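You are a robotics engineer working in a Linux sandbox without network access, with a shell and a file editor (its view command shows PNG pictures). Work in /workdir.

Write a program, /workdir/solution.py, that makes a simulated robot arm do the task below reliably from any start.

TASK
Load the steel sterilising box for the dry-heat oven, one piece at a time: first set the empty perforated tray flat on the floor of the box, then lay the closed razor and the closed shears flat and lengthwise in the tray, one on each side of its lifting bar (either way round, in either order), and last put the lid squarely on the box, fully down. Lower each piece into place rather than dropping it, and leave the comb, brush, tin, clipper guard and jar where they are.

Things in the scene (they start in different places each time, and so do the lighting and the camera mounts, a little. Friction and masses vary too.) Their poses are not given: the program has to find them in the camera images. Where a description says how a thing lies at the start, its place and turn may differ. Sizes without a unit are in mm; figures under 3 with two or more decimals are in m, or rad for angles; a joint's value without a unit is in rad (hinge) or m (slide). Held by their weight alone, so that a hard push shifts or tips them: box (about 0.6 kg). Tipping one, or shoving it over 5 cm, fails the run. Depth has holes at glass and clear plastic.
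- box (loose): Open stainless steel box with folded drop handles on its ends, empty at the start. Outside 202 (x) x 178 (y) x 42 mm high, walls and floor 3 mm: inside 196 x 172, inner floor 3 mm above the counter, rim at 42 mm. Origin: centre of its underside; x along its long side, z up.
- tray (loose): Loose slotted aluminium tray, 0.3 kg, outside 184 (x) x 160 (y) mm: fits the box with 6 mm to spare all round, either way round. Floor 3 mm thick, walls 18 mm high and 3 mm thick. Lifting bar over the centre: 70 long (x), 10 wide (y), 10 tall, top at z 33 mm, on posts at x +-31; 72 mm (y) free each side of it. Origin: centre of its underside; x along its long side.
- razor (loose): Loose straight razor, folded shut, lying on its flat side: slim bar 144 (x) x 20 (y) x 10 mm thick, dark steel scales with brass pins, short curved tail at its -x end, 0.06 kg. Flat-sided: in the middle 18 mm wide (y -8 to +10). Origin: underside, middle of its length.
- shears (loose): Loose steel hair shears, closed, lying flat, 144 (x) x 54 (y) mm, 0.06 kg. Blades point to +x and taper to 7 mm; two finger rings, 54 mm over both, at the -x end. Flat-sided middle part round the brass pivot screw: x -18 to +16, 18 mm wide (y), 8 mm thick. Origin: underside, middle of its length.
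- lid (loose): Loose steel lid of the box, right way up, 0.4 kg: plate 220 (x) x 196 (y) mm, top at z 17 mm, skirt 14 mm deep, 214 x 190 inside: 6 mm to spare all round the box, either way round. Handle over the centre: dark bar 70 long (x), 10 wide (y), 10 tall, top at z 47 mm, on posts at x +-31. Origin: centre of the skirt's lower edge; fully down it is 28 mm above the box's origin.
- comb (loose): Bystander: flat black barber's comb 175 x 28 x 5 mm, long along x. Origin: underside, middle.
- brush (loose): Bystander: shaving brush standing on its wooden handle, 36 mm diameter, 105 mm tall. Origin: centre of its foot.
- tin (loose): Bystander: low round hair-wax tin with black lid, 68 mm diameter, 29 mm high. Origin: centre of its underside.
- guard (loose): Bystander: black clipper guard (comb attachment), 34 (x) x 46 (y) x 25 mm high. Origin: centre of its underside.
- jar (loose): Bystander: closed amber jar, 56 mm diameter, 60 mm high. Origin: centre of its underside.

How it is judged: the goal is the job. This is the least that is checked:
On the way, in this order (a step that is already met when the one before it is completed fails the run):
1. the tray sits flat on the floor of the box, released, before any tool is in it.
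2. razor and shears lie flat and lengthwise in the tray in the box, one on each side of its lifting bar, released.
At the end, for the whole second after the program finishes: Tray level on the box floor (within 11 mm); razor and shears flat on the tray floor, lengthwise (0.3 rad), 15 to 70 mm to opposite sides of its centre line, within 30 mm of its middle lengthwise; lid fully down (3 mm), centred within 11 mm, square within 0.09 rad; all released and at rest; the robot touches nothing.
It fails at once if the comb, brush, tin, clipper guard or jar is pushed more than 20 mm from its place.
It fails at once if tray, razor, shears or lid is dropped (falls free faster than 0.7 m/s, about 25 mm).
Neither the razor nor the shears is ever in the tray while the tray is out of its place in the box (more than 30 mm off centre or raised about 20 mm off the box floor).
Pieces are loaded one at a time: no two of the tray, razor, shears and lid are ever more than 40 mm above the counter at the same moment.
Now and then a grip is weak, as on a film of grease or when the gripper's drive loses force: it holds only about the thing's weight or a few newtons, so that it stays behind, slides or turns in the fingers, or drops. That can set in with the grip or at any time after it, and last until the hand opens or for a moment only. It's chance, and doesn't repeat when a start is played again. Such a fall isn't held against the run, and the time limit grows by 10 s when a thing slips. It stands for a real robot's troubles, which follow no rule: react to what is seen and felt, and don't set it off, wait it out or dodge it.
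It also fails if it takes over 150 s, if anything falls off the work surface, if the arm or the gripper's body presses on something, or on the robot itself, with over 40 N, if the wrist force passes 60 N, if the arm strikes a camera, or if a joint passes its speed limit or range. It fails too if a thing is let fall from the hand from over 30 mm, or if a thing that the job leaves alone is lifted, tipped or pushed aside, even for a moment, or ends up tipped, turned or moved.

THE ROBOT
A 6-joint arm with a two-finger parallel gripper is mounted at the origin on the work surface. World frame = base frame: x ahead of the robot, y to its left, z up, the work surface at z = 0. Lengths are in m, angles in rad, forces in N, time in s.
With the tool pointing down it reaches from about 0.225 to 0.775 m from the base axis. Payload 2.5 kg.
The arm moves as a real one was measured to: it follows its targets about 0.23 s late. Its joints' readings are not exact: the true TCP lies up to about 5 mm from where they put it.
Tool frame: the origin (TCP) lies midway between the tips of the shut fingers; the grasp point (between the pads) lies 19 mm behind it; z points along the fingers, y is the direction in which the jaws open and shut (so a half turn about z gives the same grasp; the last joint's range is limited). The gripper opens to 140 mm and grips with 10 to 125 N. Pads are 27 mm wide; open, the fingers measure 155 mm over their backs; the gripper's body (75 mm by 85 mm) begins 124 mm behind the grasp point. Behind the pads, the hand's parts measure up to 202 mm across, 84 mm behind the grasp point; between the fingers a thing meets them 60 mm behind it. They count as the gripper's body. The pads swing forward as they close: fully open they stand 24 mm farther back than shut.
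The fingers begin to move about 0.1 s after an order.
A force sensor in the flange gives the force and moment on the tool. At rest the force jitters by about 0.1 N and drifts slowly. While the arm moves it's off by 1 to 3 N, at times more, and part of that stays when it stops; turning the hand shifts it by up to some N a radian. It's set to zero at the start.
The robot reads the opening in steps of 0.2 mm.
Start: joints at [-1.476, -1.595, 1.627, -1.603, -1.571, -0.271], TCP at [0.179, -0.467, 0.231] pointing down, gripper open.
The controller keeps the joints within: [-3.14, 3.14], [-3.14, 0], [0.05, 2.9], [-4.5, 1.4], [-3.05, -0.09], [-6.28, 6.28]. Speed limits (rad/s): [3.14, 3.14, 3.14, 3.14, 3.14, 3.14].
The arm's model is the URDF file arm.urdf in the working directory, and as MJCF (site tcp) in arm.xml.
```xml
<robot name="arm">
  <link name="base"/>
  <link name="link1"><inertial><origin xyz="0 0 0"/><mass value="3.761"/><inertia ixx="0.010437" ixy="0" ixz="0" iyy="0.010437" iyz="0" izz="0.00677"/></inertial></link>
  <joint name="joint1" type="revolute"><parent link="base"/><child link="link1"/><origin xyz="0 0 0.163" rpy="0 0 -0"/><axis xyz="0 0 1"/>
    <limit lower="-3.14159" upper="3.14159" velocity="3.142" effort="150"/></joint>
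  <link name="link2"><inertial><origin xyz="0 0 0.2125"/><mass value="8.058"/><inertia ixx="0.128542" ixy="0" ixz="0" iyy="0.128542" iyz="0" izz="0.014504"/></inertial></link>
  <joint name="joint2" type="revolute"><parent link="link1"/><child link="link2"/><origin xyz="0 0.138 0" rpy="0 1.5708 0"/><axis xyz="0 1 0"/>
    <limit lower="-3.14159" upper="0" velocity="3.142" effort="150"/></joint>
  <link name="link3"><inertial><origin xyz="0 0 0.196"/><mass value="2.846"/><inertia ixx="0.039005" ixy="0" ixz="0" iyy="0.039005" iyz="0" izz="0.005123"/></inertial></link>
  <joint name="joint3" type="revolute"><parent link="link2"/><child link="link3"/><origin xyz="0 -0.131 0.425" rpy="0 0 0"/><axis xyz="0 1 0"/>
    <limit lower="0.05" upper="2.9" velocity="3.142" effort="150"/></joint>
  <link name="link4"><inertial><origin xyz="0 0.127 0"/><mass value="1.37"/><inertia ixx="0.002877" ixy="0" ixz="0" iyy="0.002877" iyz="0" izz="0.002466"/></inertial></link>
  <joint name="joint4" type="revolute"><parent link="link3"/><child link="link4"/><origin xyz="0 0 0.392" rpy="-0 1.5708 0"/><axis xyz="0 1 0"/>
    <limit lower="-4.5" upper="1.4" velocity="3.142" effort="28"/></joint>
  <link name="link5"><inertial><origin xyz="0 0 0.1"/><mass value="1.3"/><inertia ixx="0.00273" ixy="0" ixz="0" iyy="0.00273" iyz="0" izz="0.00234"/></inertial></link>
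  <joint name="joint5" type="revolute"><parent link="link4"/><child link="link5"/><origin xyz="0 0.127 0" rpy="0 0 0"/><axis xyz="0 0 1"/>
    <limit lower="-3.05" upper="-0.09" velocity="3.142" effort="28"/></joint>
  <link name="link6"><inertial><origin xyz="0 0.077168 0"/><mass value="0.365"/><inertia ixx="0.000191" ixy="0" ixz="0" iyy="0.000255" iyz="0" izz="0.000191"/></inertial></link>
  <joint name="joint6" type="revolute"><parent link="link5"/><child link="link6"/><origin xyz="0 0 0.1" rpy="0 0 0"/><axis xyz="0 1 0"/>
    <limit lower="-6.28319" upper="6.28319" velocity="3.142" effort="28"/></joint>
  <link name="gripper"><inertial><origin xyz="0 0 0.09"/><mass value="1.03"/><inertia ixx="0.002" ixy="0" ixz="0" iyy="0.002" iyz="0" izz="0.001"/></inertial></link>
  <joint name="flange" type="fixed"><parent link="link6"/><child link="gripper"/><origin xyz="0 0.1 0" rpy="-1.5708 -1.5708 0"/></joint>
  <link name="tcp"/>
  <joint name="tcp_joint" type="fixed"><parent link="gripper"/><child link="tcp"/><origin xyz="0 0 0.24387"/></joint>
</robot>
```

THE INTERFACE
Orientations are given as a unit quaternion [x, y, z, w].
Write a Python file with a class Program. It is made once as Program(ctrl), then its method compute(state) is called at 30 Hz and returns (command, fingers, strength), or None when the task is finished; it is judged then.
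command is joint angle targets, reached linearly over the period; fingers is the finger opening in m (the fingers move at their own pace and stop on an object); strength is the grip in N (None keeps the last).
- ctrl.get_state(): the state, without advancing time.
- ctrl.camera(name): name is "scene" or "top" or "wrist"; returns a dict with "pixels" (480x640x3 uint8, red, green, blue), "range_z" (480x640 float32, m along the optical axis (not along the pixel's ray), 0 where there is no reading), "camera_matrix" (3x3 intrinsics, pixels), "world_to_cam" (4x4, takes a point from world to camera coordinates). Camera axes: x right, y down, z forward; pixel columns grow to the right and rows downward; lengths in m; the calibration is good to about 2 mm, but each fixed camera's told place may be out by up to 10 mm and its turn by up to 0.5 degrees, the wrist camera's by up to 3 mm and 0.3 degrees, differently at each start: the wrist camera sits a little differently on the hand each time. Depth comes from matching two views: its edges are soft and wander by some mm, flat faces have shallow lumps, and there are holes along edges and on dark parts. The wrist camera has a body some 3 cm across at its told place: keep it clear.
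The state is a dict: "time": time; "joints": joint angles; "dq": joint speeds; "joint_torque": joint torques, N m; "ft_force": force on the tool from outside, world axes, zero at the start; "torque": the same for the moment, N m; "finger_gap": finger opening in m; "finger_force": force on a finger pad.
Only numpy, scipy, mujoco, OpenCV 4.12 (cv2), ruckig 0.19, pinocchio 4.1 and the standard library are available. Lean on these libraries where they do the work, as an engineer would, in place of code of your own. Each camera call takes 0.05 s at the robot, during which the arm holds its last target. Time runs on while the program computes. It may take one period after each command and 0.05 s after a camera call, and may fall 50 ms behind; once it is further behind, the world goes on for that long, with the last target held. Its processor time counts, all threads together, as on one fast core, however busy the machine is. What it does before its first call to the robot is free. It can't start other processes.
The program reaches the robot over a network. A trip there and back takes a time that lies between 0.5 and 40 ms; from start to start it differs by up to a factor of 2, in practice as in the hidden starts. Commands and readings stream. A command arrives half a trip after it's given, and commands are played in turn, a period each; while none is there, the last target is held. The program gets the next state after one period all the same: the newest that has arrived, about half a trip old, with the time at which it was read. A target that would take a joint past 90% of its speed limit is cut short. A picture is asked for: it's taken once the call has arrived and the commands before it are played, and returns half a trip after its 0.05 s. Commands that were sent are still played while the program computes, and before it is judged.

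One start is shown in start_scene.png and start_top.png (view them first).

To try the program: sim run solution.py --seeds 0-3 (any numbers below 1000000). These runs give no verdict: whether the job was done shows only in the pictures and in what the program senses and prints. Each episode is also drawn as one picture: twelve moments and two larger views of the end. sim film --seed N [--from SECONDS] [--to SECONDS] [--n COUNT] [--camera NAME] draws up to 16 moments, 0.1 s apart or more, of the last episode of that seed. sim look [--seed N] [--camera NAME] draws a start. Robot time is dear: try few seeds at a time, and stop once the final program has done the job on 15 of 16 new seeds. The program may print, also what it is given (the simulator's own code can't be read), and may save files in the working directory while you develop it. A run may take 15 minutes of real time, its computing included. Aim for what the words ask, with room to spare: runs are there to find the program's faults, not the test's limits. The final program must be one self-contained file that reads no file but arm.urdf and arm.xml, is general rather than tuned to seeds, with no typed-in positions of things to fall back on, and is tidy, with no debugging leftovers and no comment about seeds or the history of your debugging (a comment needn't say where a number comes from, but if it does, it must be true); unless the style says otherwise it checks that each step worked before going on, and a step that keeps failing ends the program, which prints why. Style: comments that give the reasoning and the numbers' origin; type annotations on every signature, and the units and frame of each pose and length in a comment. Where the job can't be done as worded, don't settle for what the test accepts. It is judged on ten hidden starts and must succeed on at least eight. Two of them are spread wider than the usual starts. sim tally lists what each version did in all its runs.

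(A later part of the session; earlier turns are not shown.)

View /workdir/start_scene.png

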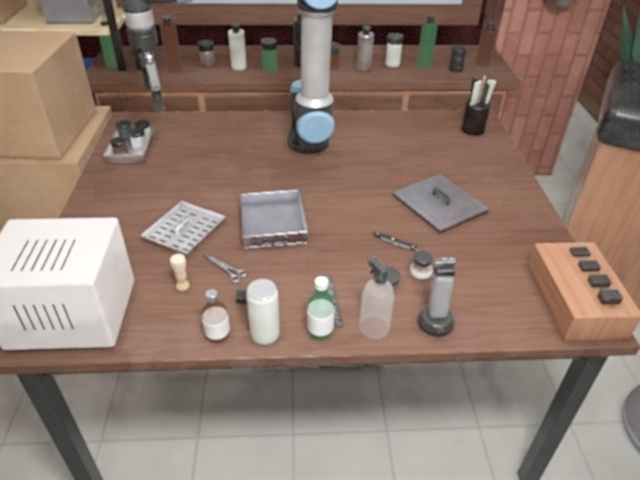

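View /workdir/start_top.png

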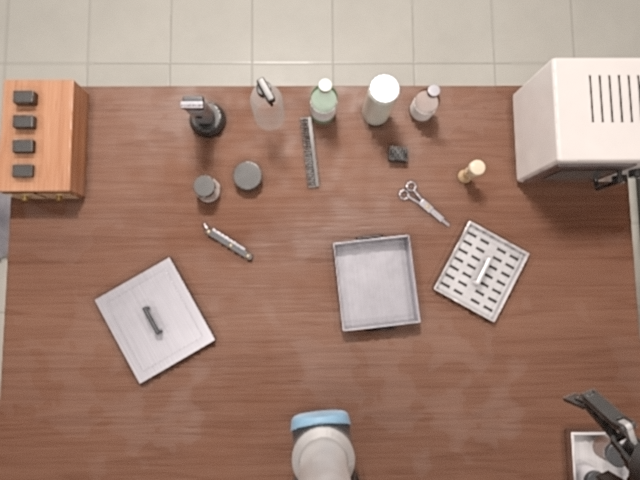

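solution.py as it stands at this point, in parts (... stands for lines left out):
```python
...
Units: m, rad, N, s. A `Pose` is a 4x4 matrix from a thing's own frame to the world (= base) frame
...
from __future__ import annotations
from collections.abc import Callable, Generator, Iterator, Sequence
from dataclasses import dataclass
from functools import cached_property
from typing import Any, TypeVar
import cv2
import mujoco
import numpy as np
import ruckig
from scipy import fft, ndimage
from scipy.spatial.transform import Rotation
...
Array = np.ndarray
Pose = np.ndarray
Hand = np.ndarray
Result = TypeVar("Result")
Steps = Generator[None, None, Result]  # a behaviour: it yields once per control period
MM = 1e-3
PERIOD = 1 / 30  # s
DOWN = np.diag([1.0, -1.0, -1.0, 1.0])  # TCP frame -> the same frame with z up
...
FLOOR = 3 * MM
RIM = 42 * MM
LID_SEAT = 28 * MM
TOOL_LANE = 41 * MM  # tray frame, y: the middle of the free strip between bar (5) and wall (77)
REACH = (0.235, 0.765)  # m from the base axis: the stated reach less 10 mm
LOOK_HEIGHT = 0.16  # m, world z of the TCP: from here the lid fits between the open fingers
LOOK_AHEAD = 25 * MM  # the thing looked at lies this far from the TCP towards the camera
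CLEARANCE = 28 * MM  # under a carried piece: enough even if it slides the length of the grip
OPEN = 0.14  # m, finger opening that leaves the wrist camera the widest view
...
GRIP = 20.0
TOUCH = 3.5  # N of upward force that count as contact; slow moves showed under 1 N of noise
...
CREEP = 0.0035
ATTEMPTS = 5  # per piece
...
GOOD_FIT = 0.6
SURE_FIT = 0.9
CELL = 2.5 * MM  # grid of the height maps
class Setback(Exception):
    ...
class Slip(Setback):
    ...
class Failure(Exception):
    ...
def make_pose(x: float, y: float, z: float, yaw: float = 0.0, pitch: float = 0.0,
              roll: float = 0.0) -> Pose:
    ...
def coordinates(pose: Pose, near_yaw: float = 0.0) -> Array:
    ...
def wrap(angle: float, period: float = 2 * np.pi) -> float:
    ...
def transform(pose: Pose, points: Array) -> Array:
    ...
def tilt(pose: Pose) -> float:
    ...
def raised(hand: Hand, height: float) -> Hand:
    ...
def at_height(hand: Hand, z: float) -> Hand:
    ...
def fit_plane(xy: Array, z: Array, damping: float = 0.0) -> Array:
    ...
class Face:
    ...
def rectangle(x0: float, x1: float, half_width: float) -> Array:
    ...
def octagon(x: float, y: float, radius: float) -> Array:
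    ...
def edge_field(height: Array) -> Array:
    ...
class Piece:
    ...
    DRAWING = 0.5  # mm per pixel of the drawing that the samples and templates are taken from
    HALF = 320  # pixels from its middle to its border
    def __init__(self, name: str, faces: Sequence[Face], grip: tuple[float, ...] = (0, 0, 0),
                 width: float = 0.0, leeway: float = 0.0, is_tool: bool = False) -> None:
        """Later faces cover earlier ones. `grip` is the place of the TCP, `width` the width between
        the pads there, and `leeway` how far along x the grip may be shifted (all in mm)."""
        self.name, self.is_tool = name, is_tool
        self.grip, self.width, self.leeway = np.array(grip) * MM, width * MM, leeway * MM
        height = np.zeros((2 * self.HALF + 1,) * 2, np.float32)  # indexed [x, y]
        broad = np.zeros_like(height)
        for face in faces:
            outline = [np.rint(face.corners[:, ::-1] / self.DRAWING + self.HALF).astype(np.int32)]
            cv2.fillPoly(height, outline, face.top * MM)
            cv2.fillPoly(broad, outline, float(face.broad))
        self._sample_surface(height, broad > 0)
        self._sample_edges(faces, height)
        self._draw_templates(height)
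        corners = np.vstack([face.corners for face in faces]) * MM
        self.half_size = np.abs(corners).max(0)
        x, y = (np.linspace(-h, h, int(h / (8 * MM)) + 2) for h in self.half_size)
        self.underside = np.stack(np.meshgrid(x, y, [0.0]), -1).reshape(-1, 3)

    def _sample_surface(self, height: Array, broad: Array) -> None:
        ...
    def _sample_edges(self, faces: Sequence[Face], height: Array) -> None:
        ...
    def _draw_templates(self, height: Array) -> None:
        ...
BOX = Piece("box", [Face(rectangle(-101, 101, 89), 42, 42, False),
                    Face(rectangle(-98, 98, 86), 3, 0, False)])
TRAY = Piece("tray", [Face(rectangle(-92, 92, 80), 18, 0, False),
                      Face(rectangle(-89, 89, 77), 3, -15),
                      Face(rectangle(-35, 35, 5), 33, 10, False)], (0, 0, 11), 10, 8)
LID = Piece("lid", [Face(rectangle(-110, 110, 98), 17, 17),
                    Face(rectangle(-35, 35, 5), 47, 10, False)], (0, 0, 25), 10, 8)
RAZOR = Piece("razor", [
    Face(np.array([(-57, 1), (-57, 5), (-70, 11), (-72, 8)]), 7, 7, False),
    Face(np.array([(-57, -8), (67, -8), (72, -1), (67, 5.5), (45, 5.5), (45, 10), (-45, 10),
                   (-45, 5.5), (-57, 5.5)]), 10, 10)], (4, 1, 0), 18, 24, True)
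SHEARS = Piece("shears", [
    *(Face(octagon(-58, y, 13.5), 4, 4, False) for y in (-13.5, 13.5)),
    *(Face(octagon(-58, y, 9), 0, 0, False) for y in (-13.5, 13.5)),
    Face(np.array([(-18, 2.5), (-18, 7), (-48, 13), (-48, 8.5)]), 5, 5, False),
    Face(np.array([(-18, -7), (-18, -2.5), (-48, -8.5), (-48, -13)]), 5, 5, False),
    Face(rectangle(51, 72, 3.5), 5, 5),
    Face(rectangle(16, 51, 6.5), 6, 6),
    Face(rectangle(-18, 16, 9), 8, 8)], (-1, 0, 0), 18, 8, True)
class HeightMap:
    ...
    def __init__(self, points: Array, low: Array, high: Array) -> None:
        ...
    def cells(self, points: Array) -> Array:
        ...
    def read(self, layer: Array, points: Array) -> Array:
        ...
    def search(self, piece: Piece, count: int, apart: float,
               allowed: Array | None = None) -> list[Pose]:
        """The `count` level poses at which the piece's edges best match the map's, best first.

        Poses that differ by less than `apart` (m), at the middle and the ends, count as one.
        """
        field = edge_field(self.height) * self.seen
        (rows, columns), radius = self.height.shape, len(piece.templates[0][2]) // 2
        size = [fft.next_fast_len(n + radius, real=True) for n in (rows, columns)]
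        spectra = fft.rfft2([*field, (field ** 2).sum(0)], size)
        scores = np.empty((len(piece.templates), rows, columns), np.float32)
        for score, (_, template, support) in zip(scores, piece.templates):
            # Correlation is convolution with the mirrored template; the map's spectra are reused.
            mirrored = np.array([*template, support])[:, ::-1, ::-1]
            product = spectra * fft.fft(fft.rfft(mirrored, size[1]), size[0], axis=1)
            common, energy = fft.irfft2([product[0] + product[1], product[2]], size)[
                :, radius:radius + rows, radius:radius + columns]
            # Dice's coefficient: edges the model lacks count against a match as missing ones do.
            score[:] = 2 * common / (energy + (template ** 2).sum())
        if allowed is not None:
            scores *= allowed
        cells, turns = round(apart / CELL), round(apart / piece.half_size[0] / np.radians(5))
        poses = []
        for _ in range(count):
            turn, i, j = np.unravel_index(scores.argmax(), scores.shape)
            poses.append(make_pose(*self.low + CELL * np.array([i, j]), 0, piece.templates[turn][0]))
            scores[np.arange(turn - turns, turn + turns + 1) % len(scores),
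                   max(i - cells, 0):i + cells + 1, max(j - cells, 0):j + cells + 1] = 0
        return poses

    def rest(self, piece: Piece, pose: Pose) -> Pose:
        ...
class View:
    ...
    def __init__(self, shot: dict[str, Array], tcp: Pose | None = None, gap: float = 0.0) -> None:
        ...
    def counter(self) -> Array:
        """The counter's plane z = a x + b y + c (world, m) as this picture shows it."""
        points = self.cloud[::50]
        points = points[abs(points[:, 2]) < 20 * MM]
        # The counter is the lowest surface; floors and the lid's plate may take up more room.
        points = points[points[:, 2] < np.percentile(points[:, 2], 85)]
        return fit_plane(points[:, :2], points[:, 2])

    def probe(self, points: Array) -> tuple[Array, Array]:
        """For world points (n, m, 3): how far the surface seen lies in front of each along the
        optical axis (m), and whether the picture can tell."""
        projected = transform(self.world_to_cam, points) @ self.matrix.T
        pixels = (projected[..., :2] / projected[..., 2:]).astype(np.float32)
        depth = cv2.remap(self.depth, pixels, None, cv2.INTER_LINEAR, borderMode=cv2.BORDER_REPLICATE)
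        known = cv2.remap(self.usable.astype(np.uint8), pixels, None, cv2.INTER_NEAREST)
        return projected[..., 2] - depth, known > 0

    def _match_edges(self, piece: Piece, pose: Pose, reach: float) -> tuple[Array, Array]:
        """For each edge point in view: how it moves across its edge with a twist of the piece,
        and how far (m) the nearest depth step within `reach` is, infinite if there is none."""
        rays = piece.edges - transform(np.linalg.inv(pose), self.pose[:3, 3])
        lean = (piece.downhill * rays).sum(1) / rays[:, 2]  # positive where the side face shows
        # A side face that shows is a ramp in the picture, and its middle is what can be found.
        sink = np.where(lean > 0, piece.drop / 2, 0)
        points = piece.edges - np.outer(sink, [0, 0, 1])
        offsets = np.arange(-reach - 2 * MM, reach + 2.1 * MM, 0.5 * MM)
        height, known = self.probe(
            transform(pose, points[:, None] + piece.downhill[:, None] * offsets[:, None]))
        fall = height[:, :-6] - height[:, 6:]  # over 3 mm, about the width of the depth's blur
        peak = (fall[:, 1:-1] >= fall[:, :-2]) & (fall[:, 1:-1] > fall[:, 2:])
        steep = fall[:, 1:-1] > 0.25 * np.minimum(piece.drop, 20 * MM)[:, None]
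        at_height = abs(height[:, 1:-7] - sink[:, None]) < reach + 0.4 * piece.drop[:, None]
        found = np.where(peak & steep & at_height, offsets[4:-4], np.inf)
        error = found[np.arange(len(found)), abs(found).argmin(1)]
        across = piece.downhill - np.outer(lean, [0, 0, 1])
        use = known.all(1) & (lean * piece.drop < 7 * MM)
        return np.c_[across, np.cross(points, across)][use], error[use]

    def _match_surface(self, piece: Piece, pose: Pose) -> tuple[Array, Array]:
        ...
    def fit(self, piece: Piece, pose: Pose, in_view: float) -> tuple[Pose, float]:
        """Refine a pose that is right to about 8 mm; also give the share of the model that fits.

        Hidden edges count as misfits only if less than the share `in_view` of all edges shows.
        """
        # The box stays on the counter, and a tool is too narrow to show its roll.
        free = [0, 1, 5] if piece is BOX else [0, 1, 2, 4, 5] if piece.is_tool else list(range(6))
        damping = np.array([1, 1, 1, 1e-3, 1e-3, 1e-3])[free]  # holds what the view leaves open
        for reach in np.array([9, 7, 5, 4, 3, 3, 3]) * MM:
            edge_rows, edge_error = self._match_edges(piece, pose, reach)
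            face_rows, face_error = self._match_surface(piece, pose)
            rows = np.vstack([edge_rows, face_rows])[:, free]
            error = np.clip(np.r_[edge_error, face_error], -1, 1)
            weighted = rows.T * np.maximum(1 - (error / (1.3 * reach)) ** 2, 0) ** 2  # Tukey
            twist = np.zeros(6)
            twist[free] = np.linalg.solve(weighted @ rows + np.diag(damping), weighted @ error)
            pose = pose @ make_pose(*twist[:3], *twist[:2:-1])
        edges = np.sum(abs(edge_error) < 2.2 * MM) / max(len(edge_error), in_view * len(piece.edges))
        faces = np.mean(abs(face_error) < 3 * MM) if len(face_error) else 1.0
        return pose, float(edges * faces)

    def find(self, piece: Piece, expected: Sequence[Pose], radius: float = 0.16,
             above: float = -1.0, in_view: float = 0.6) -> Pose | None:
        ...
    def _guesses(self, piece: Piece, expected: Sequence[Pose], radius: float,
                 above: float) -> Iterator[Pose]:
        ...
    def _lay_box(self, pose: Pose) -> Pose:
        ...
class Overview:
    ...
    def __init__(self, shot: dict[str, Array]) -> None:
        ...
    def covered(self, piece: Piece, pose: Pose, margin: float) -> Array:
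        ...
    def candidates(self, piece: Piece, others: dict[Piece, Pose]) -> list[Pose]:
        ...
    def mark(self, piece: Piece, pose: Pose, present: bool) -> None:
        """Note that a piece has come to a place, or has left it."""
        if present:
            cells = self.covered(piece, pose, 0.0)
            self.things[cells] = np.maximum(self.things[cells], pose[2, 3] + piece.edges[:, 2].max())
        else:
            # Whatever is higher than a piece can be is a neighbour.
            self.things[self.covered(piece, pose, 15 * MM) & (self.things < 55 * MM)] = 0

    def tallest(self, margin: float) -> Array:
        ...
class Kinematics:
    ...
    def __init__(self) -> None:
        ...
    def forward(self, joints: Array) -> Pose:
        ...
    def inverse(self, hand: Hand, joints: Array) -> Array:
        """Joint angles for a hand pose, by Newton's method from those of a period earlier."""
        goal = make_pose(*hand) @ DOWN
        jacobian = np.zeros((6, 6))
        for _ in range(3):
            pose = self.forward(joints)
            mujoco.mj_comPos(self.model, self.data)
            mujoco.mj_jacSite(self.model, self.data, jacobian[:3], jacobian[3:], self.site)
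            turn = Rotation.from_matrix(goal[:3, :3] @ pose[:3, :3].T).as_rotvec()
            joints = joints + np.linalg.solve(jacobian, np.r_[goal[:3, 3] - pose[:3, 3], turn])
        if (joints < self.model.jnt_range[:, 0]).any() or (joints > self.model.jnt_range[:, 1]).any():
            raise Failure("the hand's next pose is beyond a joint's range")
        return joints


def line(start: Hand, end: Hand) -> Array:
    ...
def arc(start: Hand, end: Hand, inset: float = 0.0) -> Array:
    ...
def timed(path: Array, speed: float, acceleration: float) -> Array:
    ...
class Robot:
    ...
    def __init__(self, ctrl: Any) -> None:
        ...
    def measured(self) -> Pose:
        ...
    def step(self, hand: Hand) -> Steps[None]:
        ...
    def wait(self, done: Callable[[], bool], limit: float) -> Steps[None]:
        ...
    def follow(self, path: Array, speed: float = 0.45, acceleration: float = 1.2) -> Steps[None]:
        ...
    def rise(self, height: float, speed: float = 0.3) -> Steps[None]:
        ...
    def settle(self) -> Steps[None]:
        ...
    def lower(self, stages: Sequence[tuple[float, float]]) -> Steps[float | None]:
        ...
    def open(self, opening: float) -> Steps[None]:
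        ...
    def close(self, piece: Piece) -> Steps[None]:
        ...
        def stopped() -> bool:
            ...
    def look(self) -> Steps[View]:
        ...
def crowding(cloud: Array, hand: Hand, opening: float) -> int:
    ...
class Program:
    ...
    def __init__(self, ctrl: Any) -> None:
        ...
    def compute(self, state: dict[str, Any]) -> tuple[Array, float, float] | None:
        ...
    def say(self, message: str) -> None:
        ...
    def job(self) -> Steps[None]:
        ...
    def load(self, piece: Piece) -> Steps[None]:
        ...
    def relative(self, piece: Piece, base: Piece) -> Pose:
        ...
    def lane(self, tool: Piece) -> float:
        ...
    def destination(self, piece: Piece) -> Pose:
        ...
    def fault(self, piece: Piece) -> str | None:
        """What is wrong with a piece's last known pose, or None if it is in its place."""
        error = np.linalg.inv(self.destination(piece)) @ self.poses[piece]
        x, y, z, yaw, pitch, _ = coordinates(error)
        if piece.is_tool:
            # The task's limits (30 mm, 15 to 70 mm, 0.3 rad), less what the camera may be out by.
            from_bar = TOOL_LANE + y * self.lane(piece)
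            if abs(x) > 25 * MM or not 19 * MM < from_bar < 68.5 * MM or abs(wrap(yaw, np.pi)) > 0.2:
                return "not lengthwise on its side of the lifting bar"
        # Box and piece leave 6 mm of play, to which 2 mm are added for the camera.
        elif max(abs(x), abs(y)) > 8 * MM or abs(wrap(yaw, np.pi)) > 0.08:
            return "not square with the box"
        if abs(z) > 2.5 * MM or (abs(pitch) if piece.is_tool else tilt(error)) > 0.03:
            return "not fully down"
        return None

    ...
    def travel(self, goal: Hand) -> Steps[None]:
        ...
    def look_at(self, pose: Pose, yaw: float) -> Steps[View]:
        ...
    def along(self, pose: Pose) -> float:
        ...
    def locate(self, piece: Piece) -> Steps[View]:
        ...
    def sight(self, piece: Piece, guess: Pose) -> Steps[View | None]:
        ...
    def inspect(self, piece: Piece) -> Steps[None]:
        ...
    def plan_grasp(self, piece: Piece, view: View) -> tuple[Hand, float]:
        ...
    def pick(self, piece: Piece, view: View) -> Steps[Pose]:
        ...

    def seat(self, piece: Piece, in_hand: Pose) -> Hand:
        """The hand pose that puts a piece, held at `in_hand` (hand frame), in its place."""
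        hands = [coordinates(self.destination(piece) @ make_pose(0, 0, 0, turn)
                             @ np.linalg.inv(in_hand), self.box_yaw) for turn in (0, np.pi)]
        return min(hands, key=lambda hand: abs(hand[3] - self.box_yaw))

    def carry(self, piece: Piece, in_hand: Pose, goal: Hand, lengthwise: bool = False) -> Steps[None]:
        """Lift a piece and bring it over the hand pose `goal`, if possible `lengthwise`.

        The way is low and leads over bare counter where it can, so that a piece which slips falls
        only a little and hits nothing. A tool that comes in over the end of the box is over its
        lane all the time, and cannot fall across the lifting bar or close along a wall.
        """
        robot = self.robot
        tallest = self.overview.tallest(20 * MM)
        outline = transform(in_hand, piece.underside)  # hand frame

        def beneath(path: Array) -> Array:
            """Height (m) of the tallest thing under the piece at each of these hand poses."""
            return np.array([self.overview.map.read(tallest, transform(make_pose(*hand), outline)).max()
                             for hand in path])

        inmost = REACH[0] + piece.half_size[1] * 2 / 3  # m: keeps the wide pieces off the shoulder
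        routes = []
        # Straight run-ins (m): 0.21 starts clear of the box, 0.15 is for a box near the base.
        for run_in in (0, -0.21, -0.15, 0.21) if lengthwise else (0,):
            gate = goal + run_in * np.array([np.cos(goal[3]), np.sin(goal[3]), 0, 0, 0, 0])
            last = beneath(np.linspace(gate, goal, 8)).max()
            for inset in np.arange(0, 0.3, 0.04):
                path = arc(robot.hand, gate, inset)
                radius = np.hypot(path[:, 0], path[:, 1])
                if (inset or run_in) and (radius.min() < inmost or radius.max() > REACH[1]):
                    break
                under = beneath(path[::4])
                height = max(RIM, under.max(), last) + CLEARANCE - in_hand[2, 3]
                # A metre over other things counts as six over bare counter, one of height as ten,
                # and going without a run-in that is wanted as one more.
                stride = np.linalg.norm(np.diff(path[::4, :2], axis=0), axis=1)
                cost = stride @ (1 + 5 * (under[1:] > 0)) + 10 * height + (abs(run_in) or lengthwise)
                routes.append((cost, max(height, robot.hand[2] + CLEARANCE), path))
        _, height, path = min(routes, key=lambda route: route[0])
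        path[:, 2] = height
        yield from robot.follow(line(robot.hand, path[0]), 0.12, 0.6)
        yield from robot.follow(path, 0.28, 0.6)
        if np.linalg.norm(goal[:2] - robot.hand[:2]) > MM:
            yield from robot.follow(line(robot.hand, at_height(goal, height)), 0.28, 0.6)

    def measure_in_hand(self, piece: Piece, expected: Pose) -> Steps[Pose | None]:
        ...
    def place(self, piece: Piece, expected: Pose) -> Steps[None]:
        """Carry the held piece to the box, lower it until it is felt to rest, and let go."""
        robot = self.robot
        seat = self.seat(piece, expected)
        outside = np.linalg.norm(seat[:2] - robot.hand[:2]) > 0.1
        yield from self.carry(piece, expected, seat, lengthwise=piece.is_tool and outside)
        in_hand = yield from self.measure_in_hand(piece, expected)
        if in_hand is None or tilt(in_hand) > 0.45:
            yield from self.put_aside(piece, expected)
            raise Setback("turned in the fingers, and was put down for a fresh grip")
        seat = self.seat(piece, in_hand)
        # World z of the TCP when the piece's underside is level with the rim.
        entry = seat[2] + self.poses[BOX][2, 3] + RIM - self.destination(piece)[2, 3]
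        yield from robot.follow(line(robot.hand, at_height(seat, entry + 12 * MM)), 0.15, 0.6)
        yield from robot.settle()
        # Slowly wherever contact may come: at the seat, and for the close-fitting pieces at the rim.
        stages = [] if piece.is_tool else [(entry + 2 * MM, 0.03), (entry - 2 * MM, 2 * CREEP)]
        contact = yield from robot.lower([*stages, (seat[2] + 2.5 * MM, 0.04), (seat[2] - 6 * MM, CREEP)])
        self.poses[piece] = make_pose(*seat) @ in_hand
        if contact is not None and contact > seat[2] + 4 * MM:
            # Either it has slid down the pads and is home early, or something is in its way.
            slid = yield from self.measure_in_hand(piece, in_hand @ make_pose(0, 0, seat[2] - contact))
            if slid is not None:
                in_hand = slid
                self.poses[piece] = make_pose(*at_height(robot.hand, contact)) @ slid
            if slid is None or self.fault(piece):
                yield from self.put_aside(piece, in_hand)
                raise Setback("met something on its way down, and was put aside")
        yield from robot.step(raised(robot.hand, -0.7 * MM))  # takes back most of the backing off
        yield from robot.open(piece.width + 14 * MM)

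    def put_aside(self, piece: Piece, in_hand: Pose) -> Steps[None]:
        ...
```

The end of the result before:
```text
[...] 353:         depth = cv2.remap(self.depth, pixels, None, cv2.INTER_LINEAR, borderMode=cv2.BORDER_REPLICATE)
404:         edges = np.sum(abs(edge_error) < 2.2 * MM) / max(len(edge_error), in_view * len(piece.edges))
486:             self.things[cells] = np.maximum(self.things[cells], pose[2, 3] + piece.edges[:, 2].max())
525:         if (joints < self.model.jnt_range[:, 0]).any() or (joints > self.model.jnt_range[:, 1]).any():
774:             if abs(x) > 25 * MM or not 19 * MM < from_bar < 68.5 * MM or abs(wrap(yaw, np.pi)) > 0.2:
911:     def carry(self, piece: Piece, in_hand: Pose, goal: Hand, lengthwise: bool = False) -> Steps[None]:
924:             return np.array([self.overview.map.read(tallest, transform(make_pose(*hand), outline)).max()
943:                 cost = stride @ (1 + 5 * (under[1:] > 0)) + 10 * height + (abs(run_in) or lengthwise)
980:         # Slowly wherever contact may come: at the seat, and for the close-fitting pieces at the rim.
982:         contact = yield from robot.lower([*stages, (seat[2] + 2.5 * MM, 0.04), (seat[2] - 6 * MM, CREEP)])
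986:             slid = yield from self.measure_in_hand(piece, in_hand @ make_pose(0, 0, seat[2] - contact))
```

```bash
cd /workdir; python - <<'E'
s=open('solution.py').read()
def rep(a,b):
    global s
    assert s.count(a)==1,a
    s=s.replace(a,b)
rep("        at_height = abs(","        on_top = abs("); rep("steep & at_height","steep & on_top")
rep("            poses.append(make_pose(*self.low + CELL * np.array([i, j]), 0, piece.templates[turn][0]))","            x, y = self.low + CELL * np.array([i, j])\n            poses.append(make_pose(x, y, 0, piece.templates[turn][0]))")
rep("cv2.INTER_LINEAR, borderMode","cv2.INTER_LINEAR,\n                          borderMode")
rep("        edges = np.sum(abs(edge_error) < 2.2 * MM) / max(len(edge_error), in_view * len(piece.edges))","        due = max(len(edge_error), in_view * len(piece.edges))\n        edges = np.sum(abs(edge_error) < 2.2 * MM) / due")
rep('''            cells = self.covered(piece, pose, 0.0)
            self.things[cells] = np.maximum(self.things[cells], pose[2, 3] + piece.edges[:, 2].max())''','''            cells, top = self.covered(piece, pose, 0.0), pose[2, 3] + piece.edges[:, 2].max()
            self.things[cells] = np.maximum(self.things[cells], top)''')
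rep("        if (joints < self.model.jnt_range[:, 0]).any() or (joints > self.model.jnt_range[:, 1]).any():","        lowest, highest = self.model.jnt_range.T\n        if (joints < lowest).any() or (joints > highest).any():")
rep("            if abs(x) > 25 * MM or not 19 * MM < from_bar < 68.5 * MM or abs(wrap(yaw, np.pi)) > 0.2:","            if abs(x) > 25 * MM or not 19 * MM < from_bar < 68.5 * MM or askew > 0.2:")
rep("or abs(wrap(yaw, np.pi)) > 0.08","or askew > 0.08")
rep("        x, y, z, yaw, pitch, _ = coordinates(error)\n","        x, y, z, yaw, pitch, _ = coordinates(error)\n        askew = abs(wrap(yaw, np.pi))\n")
rep("goal: Hand, lengthwise: bool = False)","goal: Hand,\n              lengthwise: bool = False)")
rep('''            return np.array([self.overview.map.read(tallest, transform(make_pose(*hand), outline)).max()
                             for hand in path])''','''            points = np.array([transform(make_pose(*hand), outline) for hand in path])
            return self.overview.map.read(tallest, points).max(1)''')
rep("(under[1:] > 0)) + 10 * height + (abs(run_in) or lengthwise)","(under[1:] > 0)) + 10 * height\n                cost += 1.0 if lengthwise and not run_in else abs(run_in)")
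rep("# Slowly wherever contact may come: at the seat, and for the close-fitting pieces at the rim.","# Slowly wherever contact may come: at the seat, and for tray and lid at the rim.")
rep("        contact = yield from robot.lower([*stages, (seat[2] + 2.5 * MM, 0.04), (seat[2] - 6 * MM, CREEP)])","        stages += [(seat[2] + 2.5 * MM, 0.04), (seat[2] - 6 * MM, CREEP)]\n        contact = yield from robot.lower(stages)")
rep("            slid = yield from self.measure_in_hand(piece, in_hand @ make_pose(0, 0, seat[2] - contact))","            lower_down = in_hand @ make_pose(0, 0, seat[2] - contact)\n            slid = yield from self.measure_in_hand(piece, lower_down)")
rep("        # The counter is the lowest surface; floors and the lid's plate may take up more room.","        # The counter is the lowest surface, so the highest of these points lie on other things.")
rep('''`grip` is the place of the TCP, `width` the width between
        the pads there, and `leeway` how far along x the grip may be shifted (all in mm)."""''','''`grip` is the place of the TCP, `width` the width
        between the pads there, and `leeway` how far along x the grip may shift (all in mm)."""''')
open('solution.py','w').write(s)
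E
awk 'length>100{print FNR": "$0}' solution.py; sim run solution.py --seeds 1000-1007
```

```text
seed 1000: ran (79.06 s, 1.29 s of it while the program computed)
  peaks (forces smoothed over 0.04 s; joint_speed as a share of its limit): {'wrist_N': 8.06, 'joint_speed': 0.53}
  printed:
      22.0 s  tray: in place
      42.7 s  razor: in place
      61.8 s  shears: in place
      77.7 s  lid: in place
      77.7 s  the box is loaded and shut
seed 1001: ran (75.64 s, 1.03 s of it while the program computed)
  peaks (forces smoothed over 0.04 s; joint_speed as a share of its limit): {'wrist_N': 9.88, 'joint_speed': 0.51}
  printed:
      19.1 s  tray: in place
      36.1 s  razor: in place
      43.6 s  shears: slipped out of the fingers
      60.2 s  shears: in place
      74.3 s  lid: in place
      74.3 s  the box is loaded and shut
seed 1002: ran (83.63 s, 1.64 s of it while the program computed)
  peaks (forces smoothed over 0.04 s; joint_speed as a share of its limit): {'wrist_N': 8.44, 'joint_speed': 0.54}
  printed:
       9.8 s  tray: slipped out of the fingers
      25.5 s  tray: in place
      46.2 s  razor: in place
      64.0 s  shears: in place
      82.2 s  lid: in place
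      82.2 s  the box is loaded and shut
seed 1003: ran (82.26 s, 1.27 s of it while the program computed)
  peaks (forces smoothed over 0.04 s; joint_speed as a share of its limit): {'wrist_N': 7.83, 'joint_speed': 0.5}
  printed:
      21.0 s  tray: in place
      41.1 s  razor: in place
      59.8 s  shears: in place
      66.1 s  lid: slipped out of the fingers
      80.9 s  lid: in place
      80.9 s  the box is loaded and shut
seed 1004: ran (80.14 s, 1.53 s of it while the program computed)
  peaks (forces smoothed over 0.04 s; joint_speed as a share of its limit): {'wrist_N': 8.64, 'joint_speed': 0.51}
  printed:
      19.0 s  tray: in place
      40.7 s  razor: in place
      60.5 s  shears: in place
      78.8 s  lid: in place
      78.8 s  the box is loaded and shut
seed 1005: ran (75.36 s, 1.32 s of it while the program computed)
  peaks (forces smoothed over 0.04 s; joint_speed as a share of its limit): {'wrist_N': 8.24, 'joint_speed': 0.39}
  printed:
      19.8 s  tray: in place
      39.3 s  razor: in place
      56.9 s  shears: in place
      74.0 s  lid: in place
      74.0 s  the box is loaded and shut
seed 1006: ran (69.23 s, 1.11 s of it while the program computed)
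  peaks (forces smoothed over 0.04 s; joint_speed as a share of its limit): {'wrist_N': 6.64, 'joint_speed': 0.34}
  printed:
      19.2 s  tray: in place
      35.1 s  razor: in place
      51.8 s  shears: in place
      67.8 s  lid: in place
      67.8 s  the box is loaded and shut
seed 1007: ran (78.76 s, 1.18 s of it while the program computed)
  peaks (forces smoothed over 0.04 s; joint_speed as a share of its limit): {'wrist_N': 8.59, 'joint_speed': 0.42}
  printed:
      20.1 s  tray: in place
      37.6 s  razor: in place
      58.8 s  shears: in place
      77.4 s  lid: in place
      77.4 s  the box is loaded and shut
seed 1000 drawn, picture: /workdir/pics/film_32_1000.png
seed 1001 drawn, picture: /workdir/pics/film_32_1001.png
seed 1002 drawn, picture: /workdir/pics/film_32_1002.png
seed 1003 drawn, picture: /workdir/pics/film_32_1003.png
seed 1004 drawn, picture: /workdir/pics/film_32_1004.png
seed 1005 drawn, picture: /workdir/pics/film_32_1005.png
seed 1006 drawn, picture: /workdir/pics/film_32_1006.png
seed 1007 drawn, picture: /workdir/pics/film_32_1007.png
8 run
```

```bash
cd /workdir; sim run solution.py --seeds 1008-1015
```

```text
seed 1008: ran (72.8 s, 1.2 s of it while the program computed)
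  peaks (forces smoothed over 0.04 s; joint_speed as a share of its limit): {'wrist_N': 8.14, 'joint_speed': 0.55}
  printed:
      19.4 s  tray: in place
      38.1 s  razor: in place
      55.8 s  shears: in place
      71.4 s  lid: in place
      71.4 s  the box is loaded and shut
seed 1009: ran (79.34 s, 1.63 s of it while the program computed)
  peaks (forces smoothed over 0.04 s; joint_speed as a share of its limit): {'wrist_N': 12.47, 'joint_speed': 0.32}
  printed:
      24.3 s  tray: in place
      41.8 s  razor: in place
      62.0 s  shears: in place
      78.0 s  lid: in place
      78.0 s  the box is loaded and shut
seed 1010: ran (76.01 s, 1.23 s of it while the program computed)
  peaks (forces smoothed over 0.04 s; joint_speed as a share of its limit): {'wrist_N': 8.47, 'joint_speed': 0.5}
  printed:
      19.3 s  tray: in place
      37.8 s  razor: in place
      56.3 s  shears: in place
      74.6 s  lid: in place
      74.6 s  the box is loaded and shut
seed 1011: ran (76.04 s, 1.34 s of it while the program computed)
  peaks (forces smoothed over 0.04 s; joint_speed as a share of its limit): {'wrist_N': 11.76, 'joint_speed': 0.38}
  printed:
      10.4 s  tray: slipped out of the fingers
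      26.3 s  tray: in place
      43.1 s  razor: in place
      59.9 s  shears: in place
      74.7 s  lid: in place
      74.7 s  the box is loaded and shut
seed 1012: ran (85.76 s, 1.82 s of it while the program computed)
  peaks (forces smoothed over 0.04 s; joint_speed as a share of its limit): {'wrist_N': 9.69, 'joint_speed': 0.44}
  printed:
      22.6 s  tray: in place
      44.2 s  razor: in place
      63.4 s  shears: in place
      70.0 s  lid: slipped out of the fingers
      84.4 s  lid: in place
      84.4 s  the box is loaded and shut
seed 1013: ran (77.35 s, 1.37 s of it while the program computed)
  peaks (forces smoothed over 0.04 s; joint_speed as a share of its limit): {'wrist_N': 9.66, 'joint_speed': 0.47}
  printed:
      20.4 s  tray: in place
      40.8 s  razor: in place
      58.4 s  shears: in place
      76.0 s  lid: in place
      76.0 s  the box is loaded and shut
seed 1014: ran (79.0 s, 1.31 s of it while the program computed)
  peaks (forces smoothed over 0.04 s; joint_speed as a share of its limit): {'wrist_N': 7.79, 'joint_speed': 0.43}
  printed:
      20.4 s  tray: in place
      40.9 s  razor: in place
      59.1 s  shears: in place
      77.6 s  lid: in place
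      77.6 s  the box is loaded and shut
seed 1015: ran (68.0 s, 1.49 s of it while the program computed)
  peaks (forces smoothed over 0.04 s; joint_speed as a share of its limit): {'wrist_N': 8.58, 'joint_speed': 0.28}
  printed:
      19.6 s  tray: in place
      35.8 s  razor: in place
      52.1 s  shears: in place
      66.6 s  lid: in place
      66.6 s  the box is loaded and shut
seed 1008 drawn, picture: /workdir/pics/film_40_1008.png
seed 1009 drawn, picture: /workdir/pics/film_40_1009.png
seed 1010 drawn, picture: /workdir/pics/film_40_1010.png
seed 1011 drawn, picture: /workdir/pics/film_40_1011.png
seed 1012 drawn, picture: /workdir/pics/film_40_1012.png
seed 1013 drawn, picture: /workdir/pics/film_40_1013.png
seed 1014 drawn, picture: /workdir/pics/film_40_1014.png
seed 1015 drawn, picture: /workdir/pics/film_40_1015.png
8 run
```

```bash
cd /workdir; T=(61.8 60.2 64.0 59.8 60.5 56.9 51.8 58.8 55.8 62.0 56.3 59.9 63.4 58.4 59.1 52.1); for i in $(seq 0 15); do s=$((1000+i)); f=$(sim film --seed $s --from ${T[$i]} --to ${T[$i]} --n 1 --camera wrist | grep -o '/workdir[^ ]*png'); cp $f dev/w_$s.png; f=$(sim look --seed $s --camera top | grep -o '/workdir[^ ]*png'); cp $f dev/t_$s.png; done
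python - <<'E'
import cv2,numpy as np,glob
W=[];T=[]
for s in range(1000,1016):
    w=cv2.imread(f'dev/w_{s}.png'); f=cv2.imread(glob.glob(f'pics/film_*_{s}.png')[0]) if 0 else cv2.imread(f'pics/film_{32 if s<1008 else 40}_{s}.png')
    W.append(cv2.resize(w,(480,360))); a=cv2.resize(cv2.imread(f'dev/t_{s}.png'),(600,450)); b=f[675:1125,600:1200]
    T.append(cv2.addWeighted(a,.45,b,.55,0)[70:370,60:560])
print(w.shape)
g=lambda L:np.vstack([np.hstack(L[i:i+4]) for i in range(0,16,4)])
cv2.imwrite('dev/m.png',g(W)); cv2.imwrite('dev/m2.png',g(T))
E
sim tally
```

View /workdir/dev/m.png

View /workdir/dev/m2.png

```text
(450, 1200, 3)
version 1, dev/probe0.py: 14 runs, on seeds 1-14; peak wrist force 0 N, highest fall 0 mm, largest shift of a thing to be left alone 0 mm
version 2, dev/probe1.py: 1 runs, on seeds 1; peak wrist force 40 N, highest fall 0 mm, largest shift of a thing to be left alone 0 mm
version 3, dev/dbg.py: 1 runs, on seeds 1; peak wrist force 8 N, highest fall 0 mm, largest shift of a thing to be left alone 0 mm
version 4, dev/dbg.py: 6 runs, on seeds 2-7; peak wrist force 11 N, highest fall 0 mm, largest shift of a thing to be left alone 0 mm
version 5, dev/inja.py: 1 runs, on seeds 8; peak wrist force 7 N, highest fall 0 mm, largest shift of a thing to be left alone 0 mm
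version 6, dev/injb.py: 1 runs, on seeds 9; peak wrist force 9 N, highest fall 6 mm, largest shift of a thing to be left alone 0 mm
version 7, solution.py as it stands: 16 runs, on seeds 1000-1015; peak wrist force 12 N, highest fall 0 mm, largest shift of a thing to be left alone 0 mm
```

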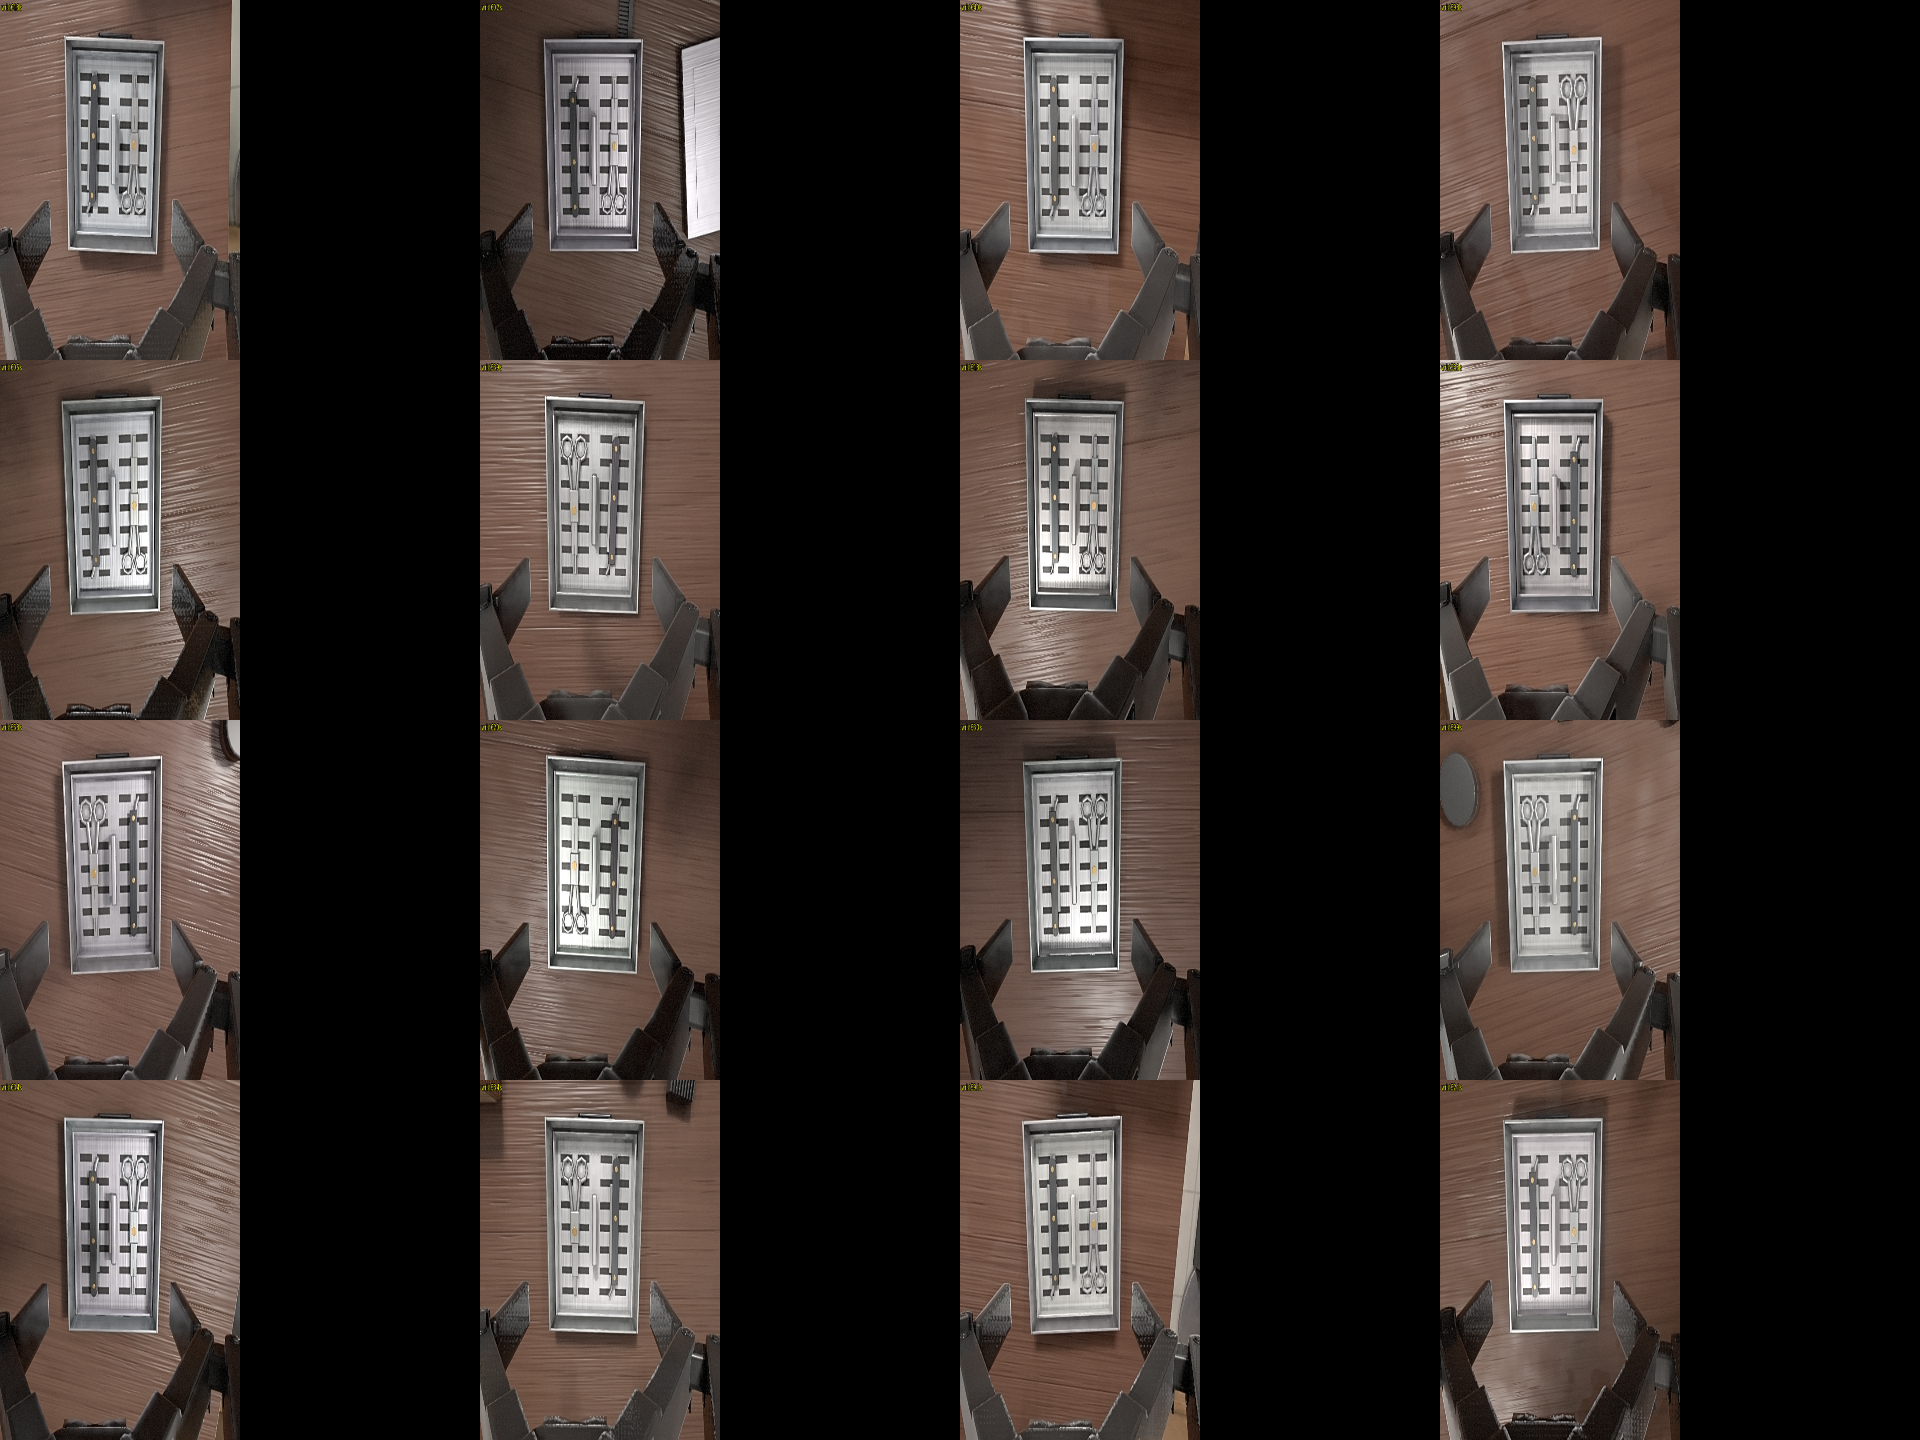

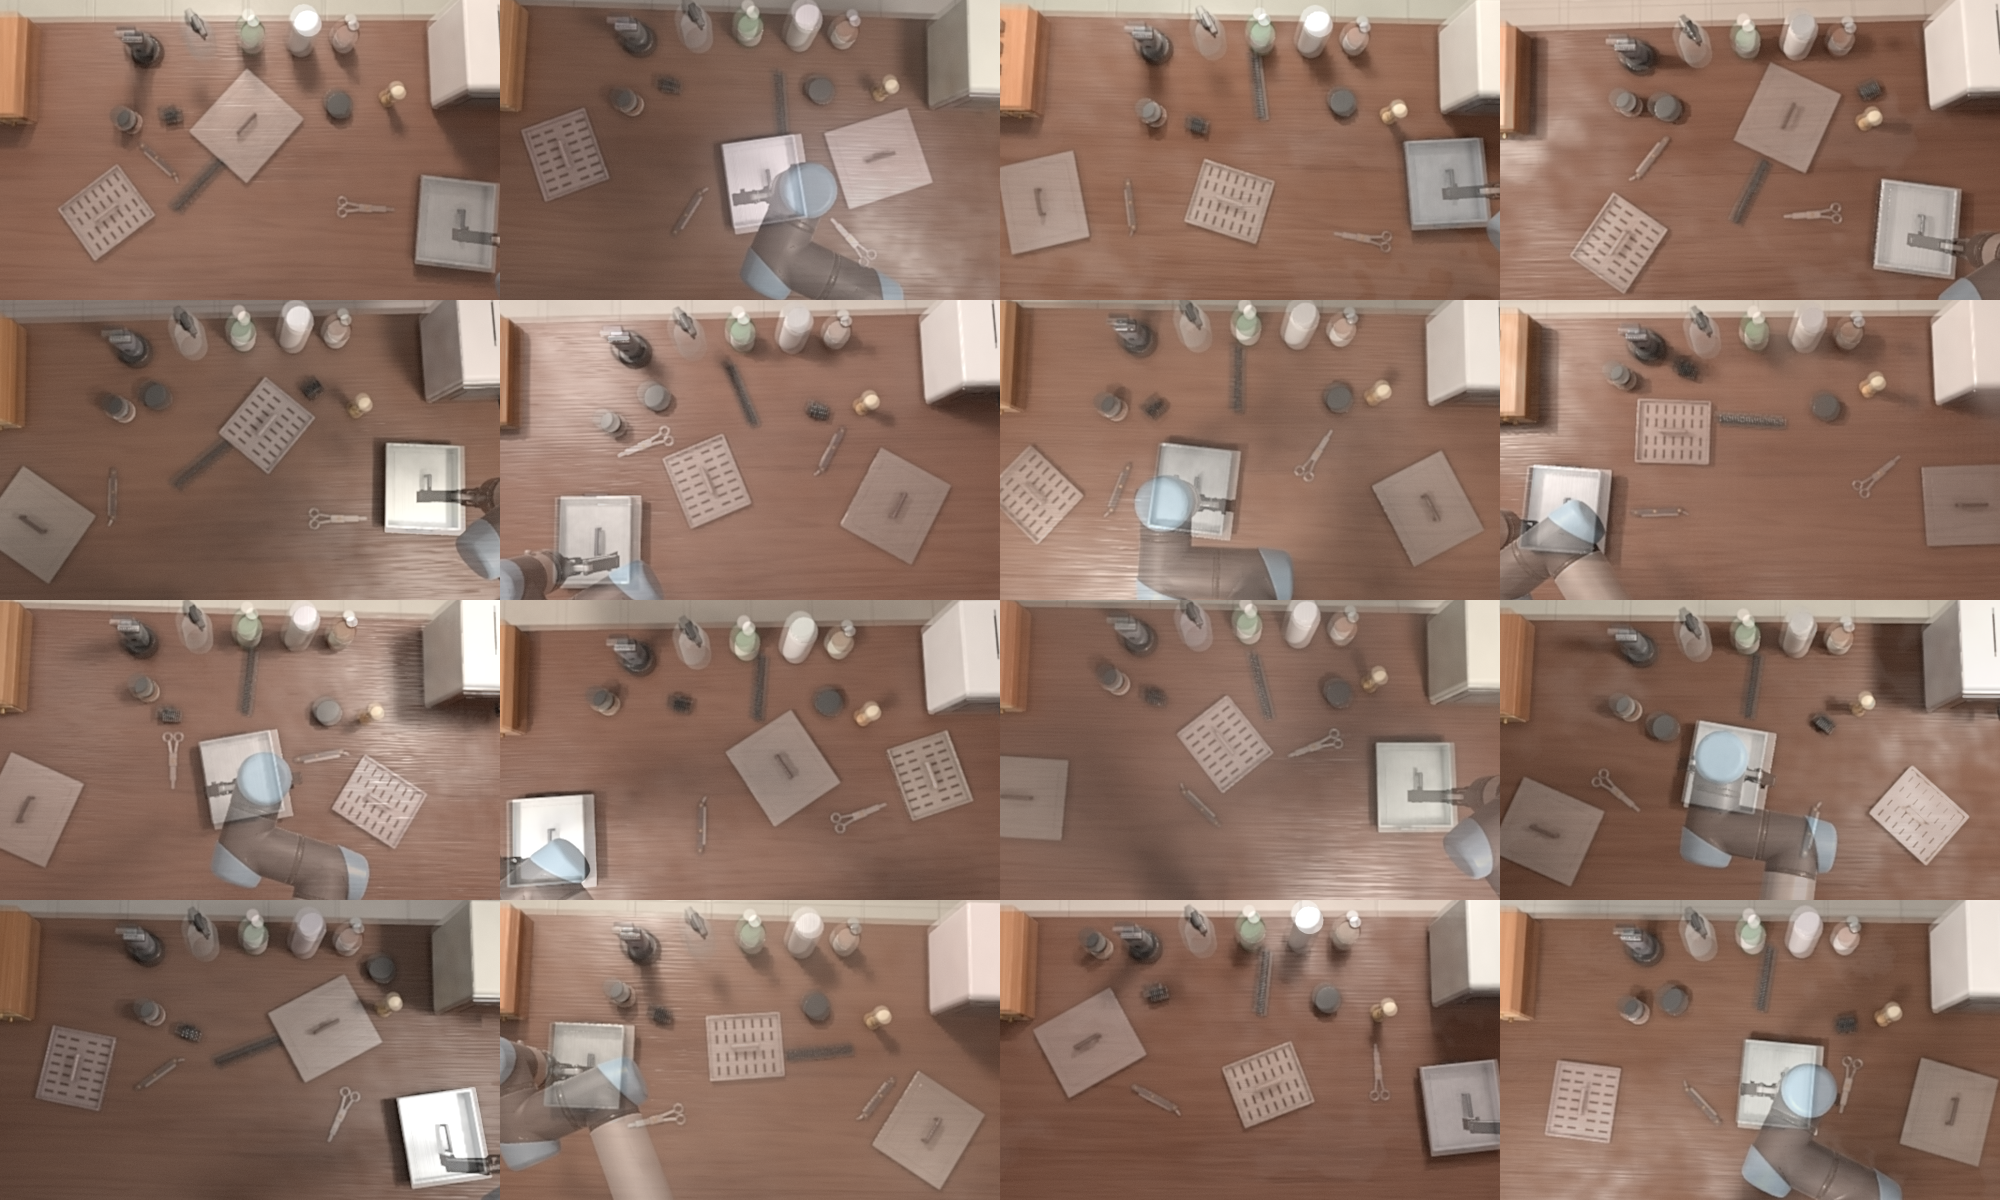

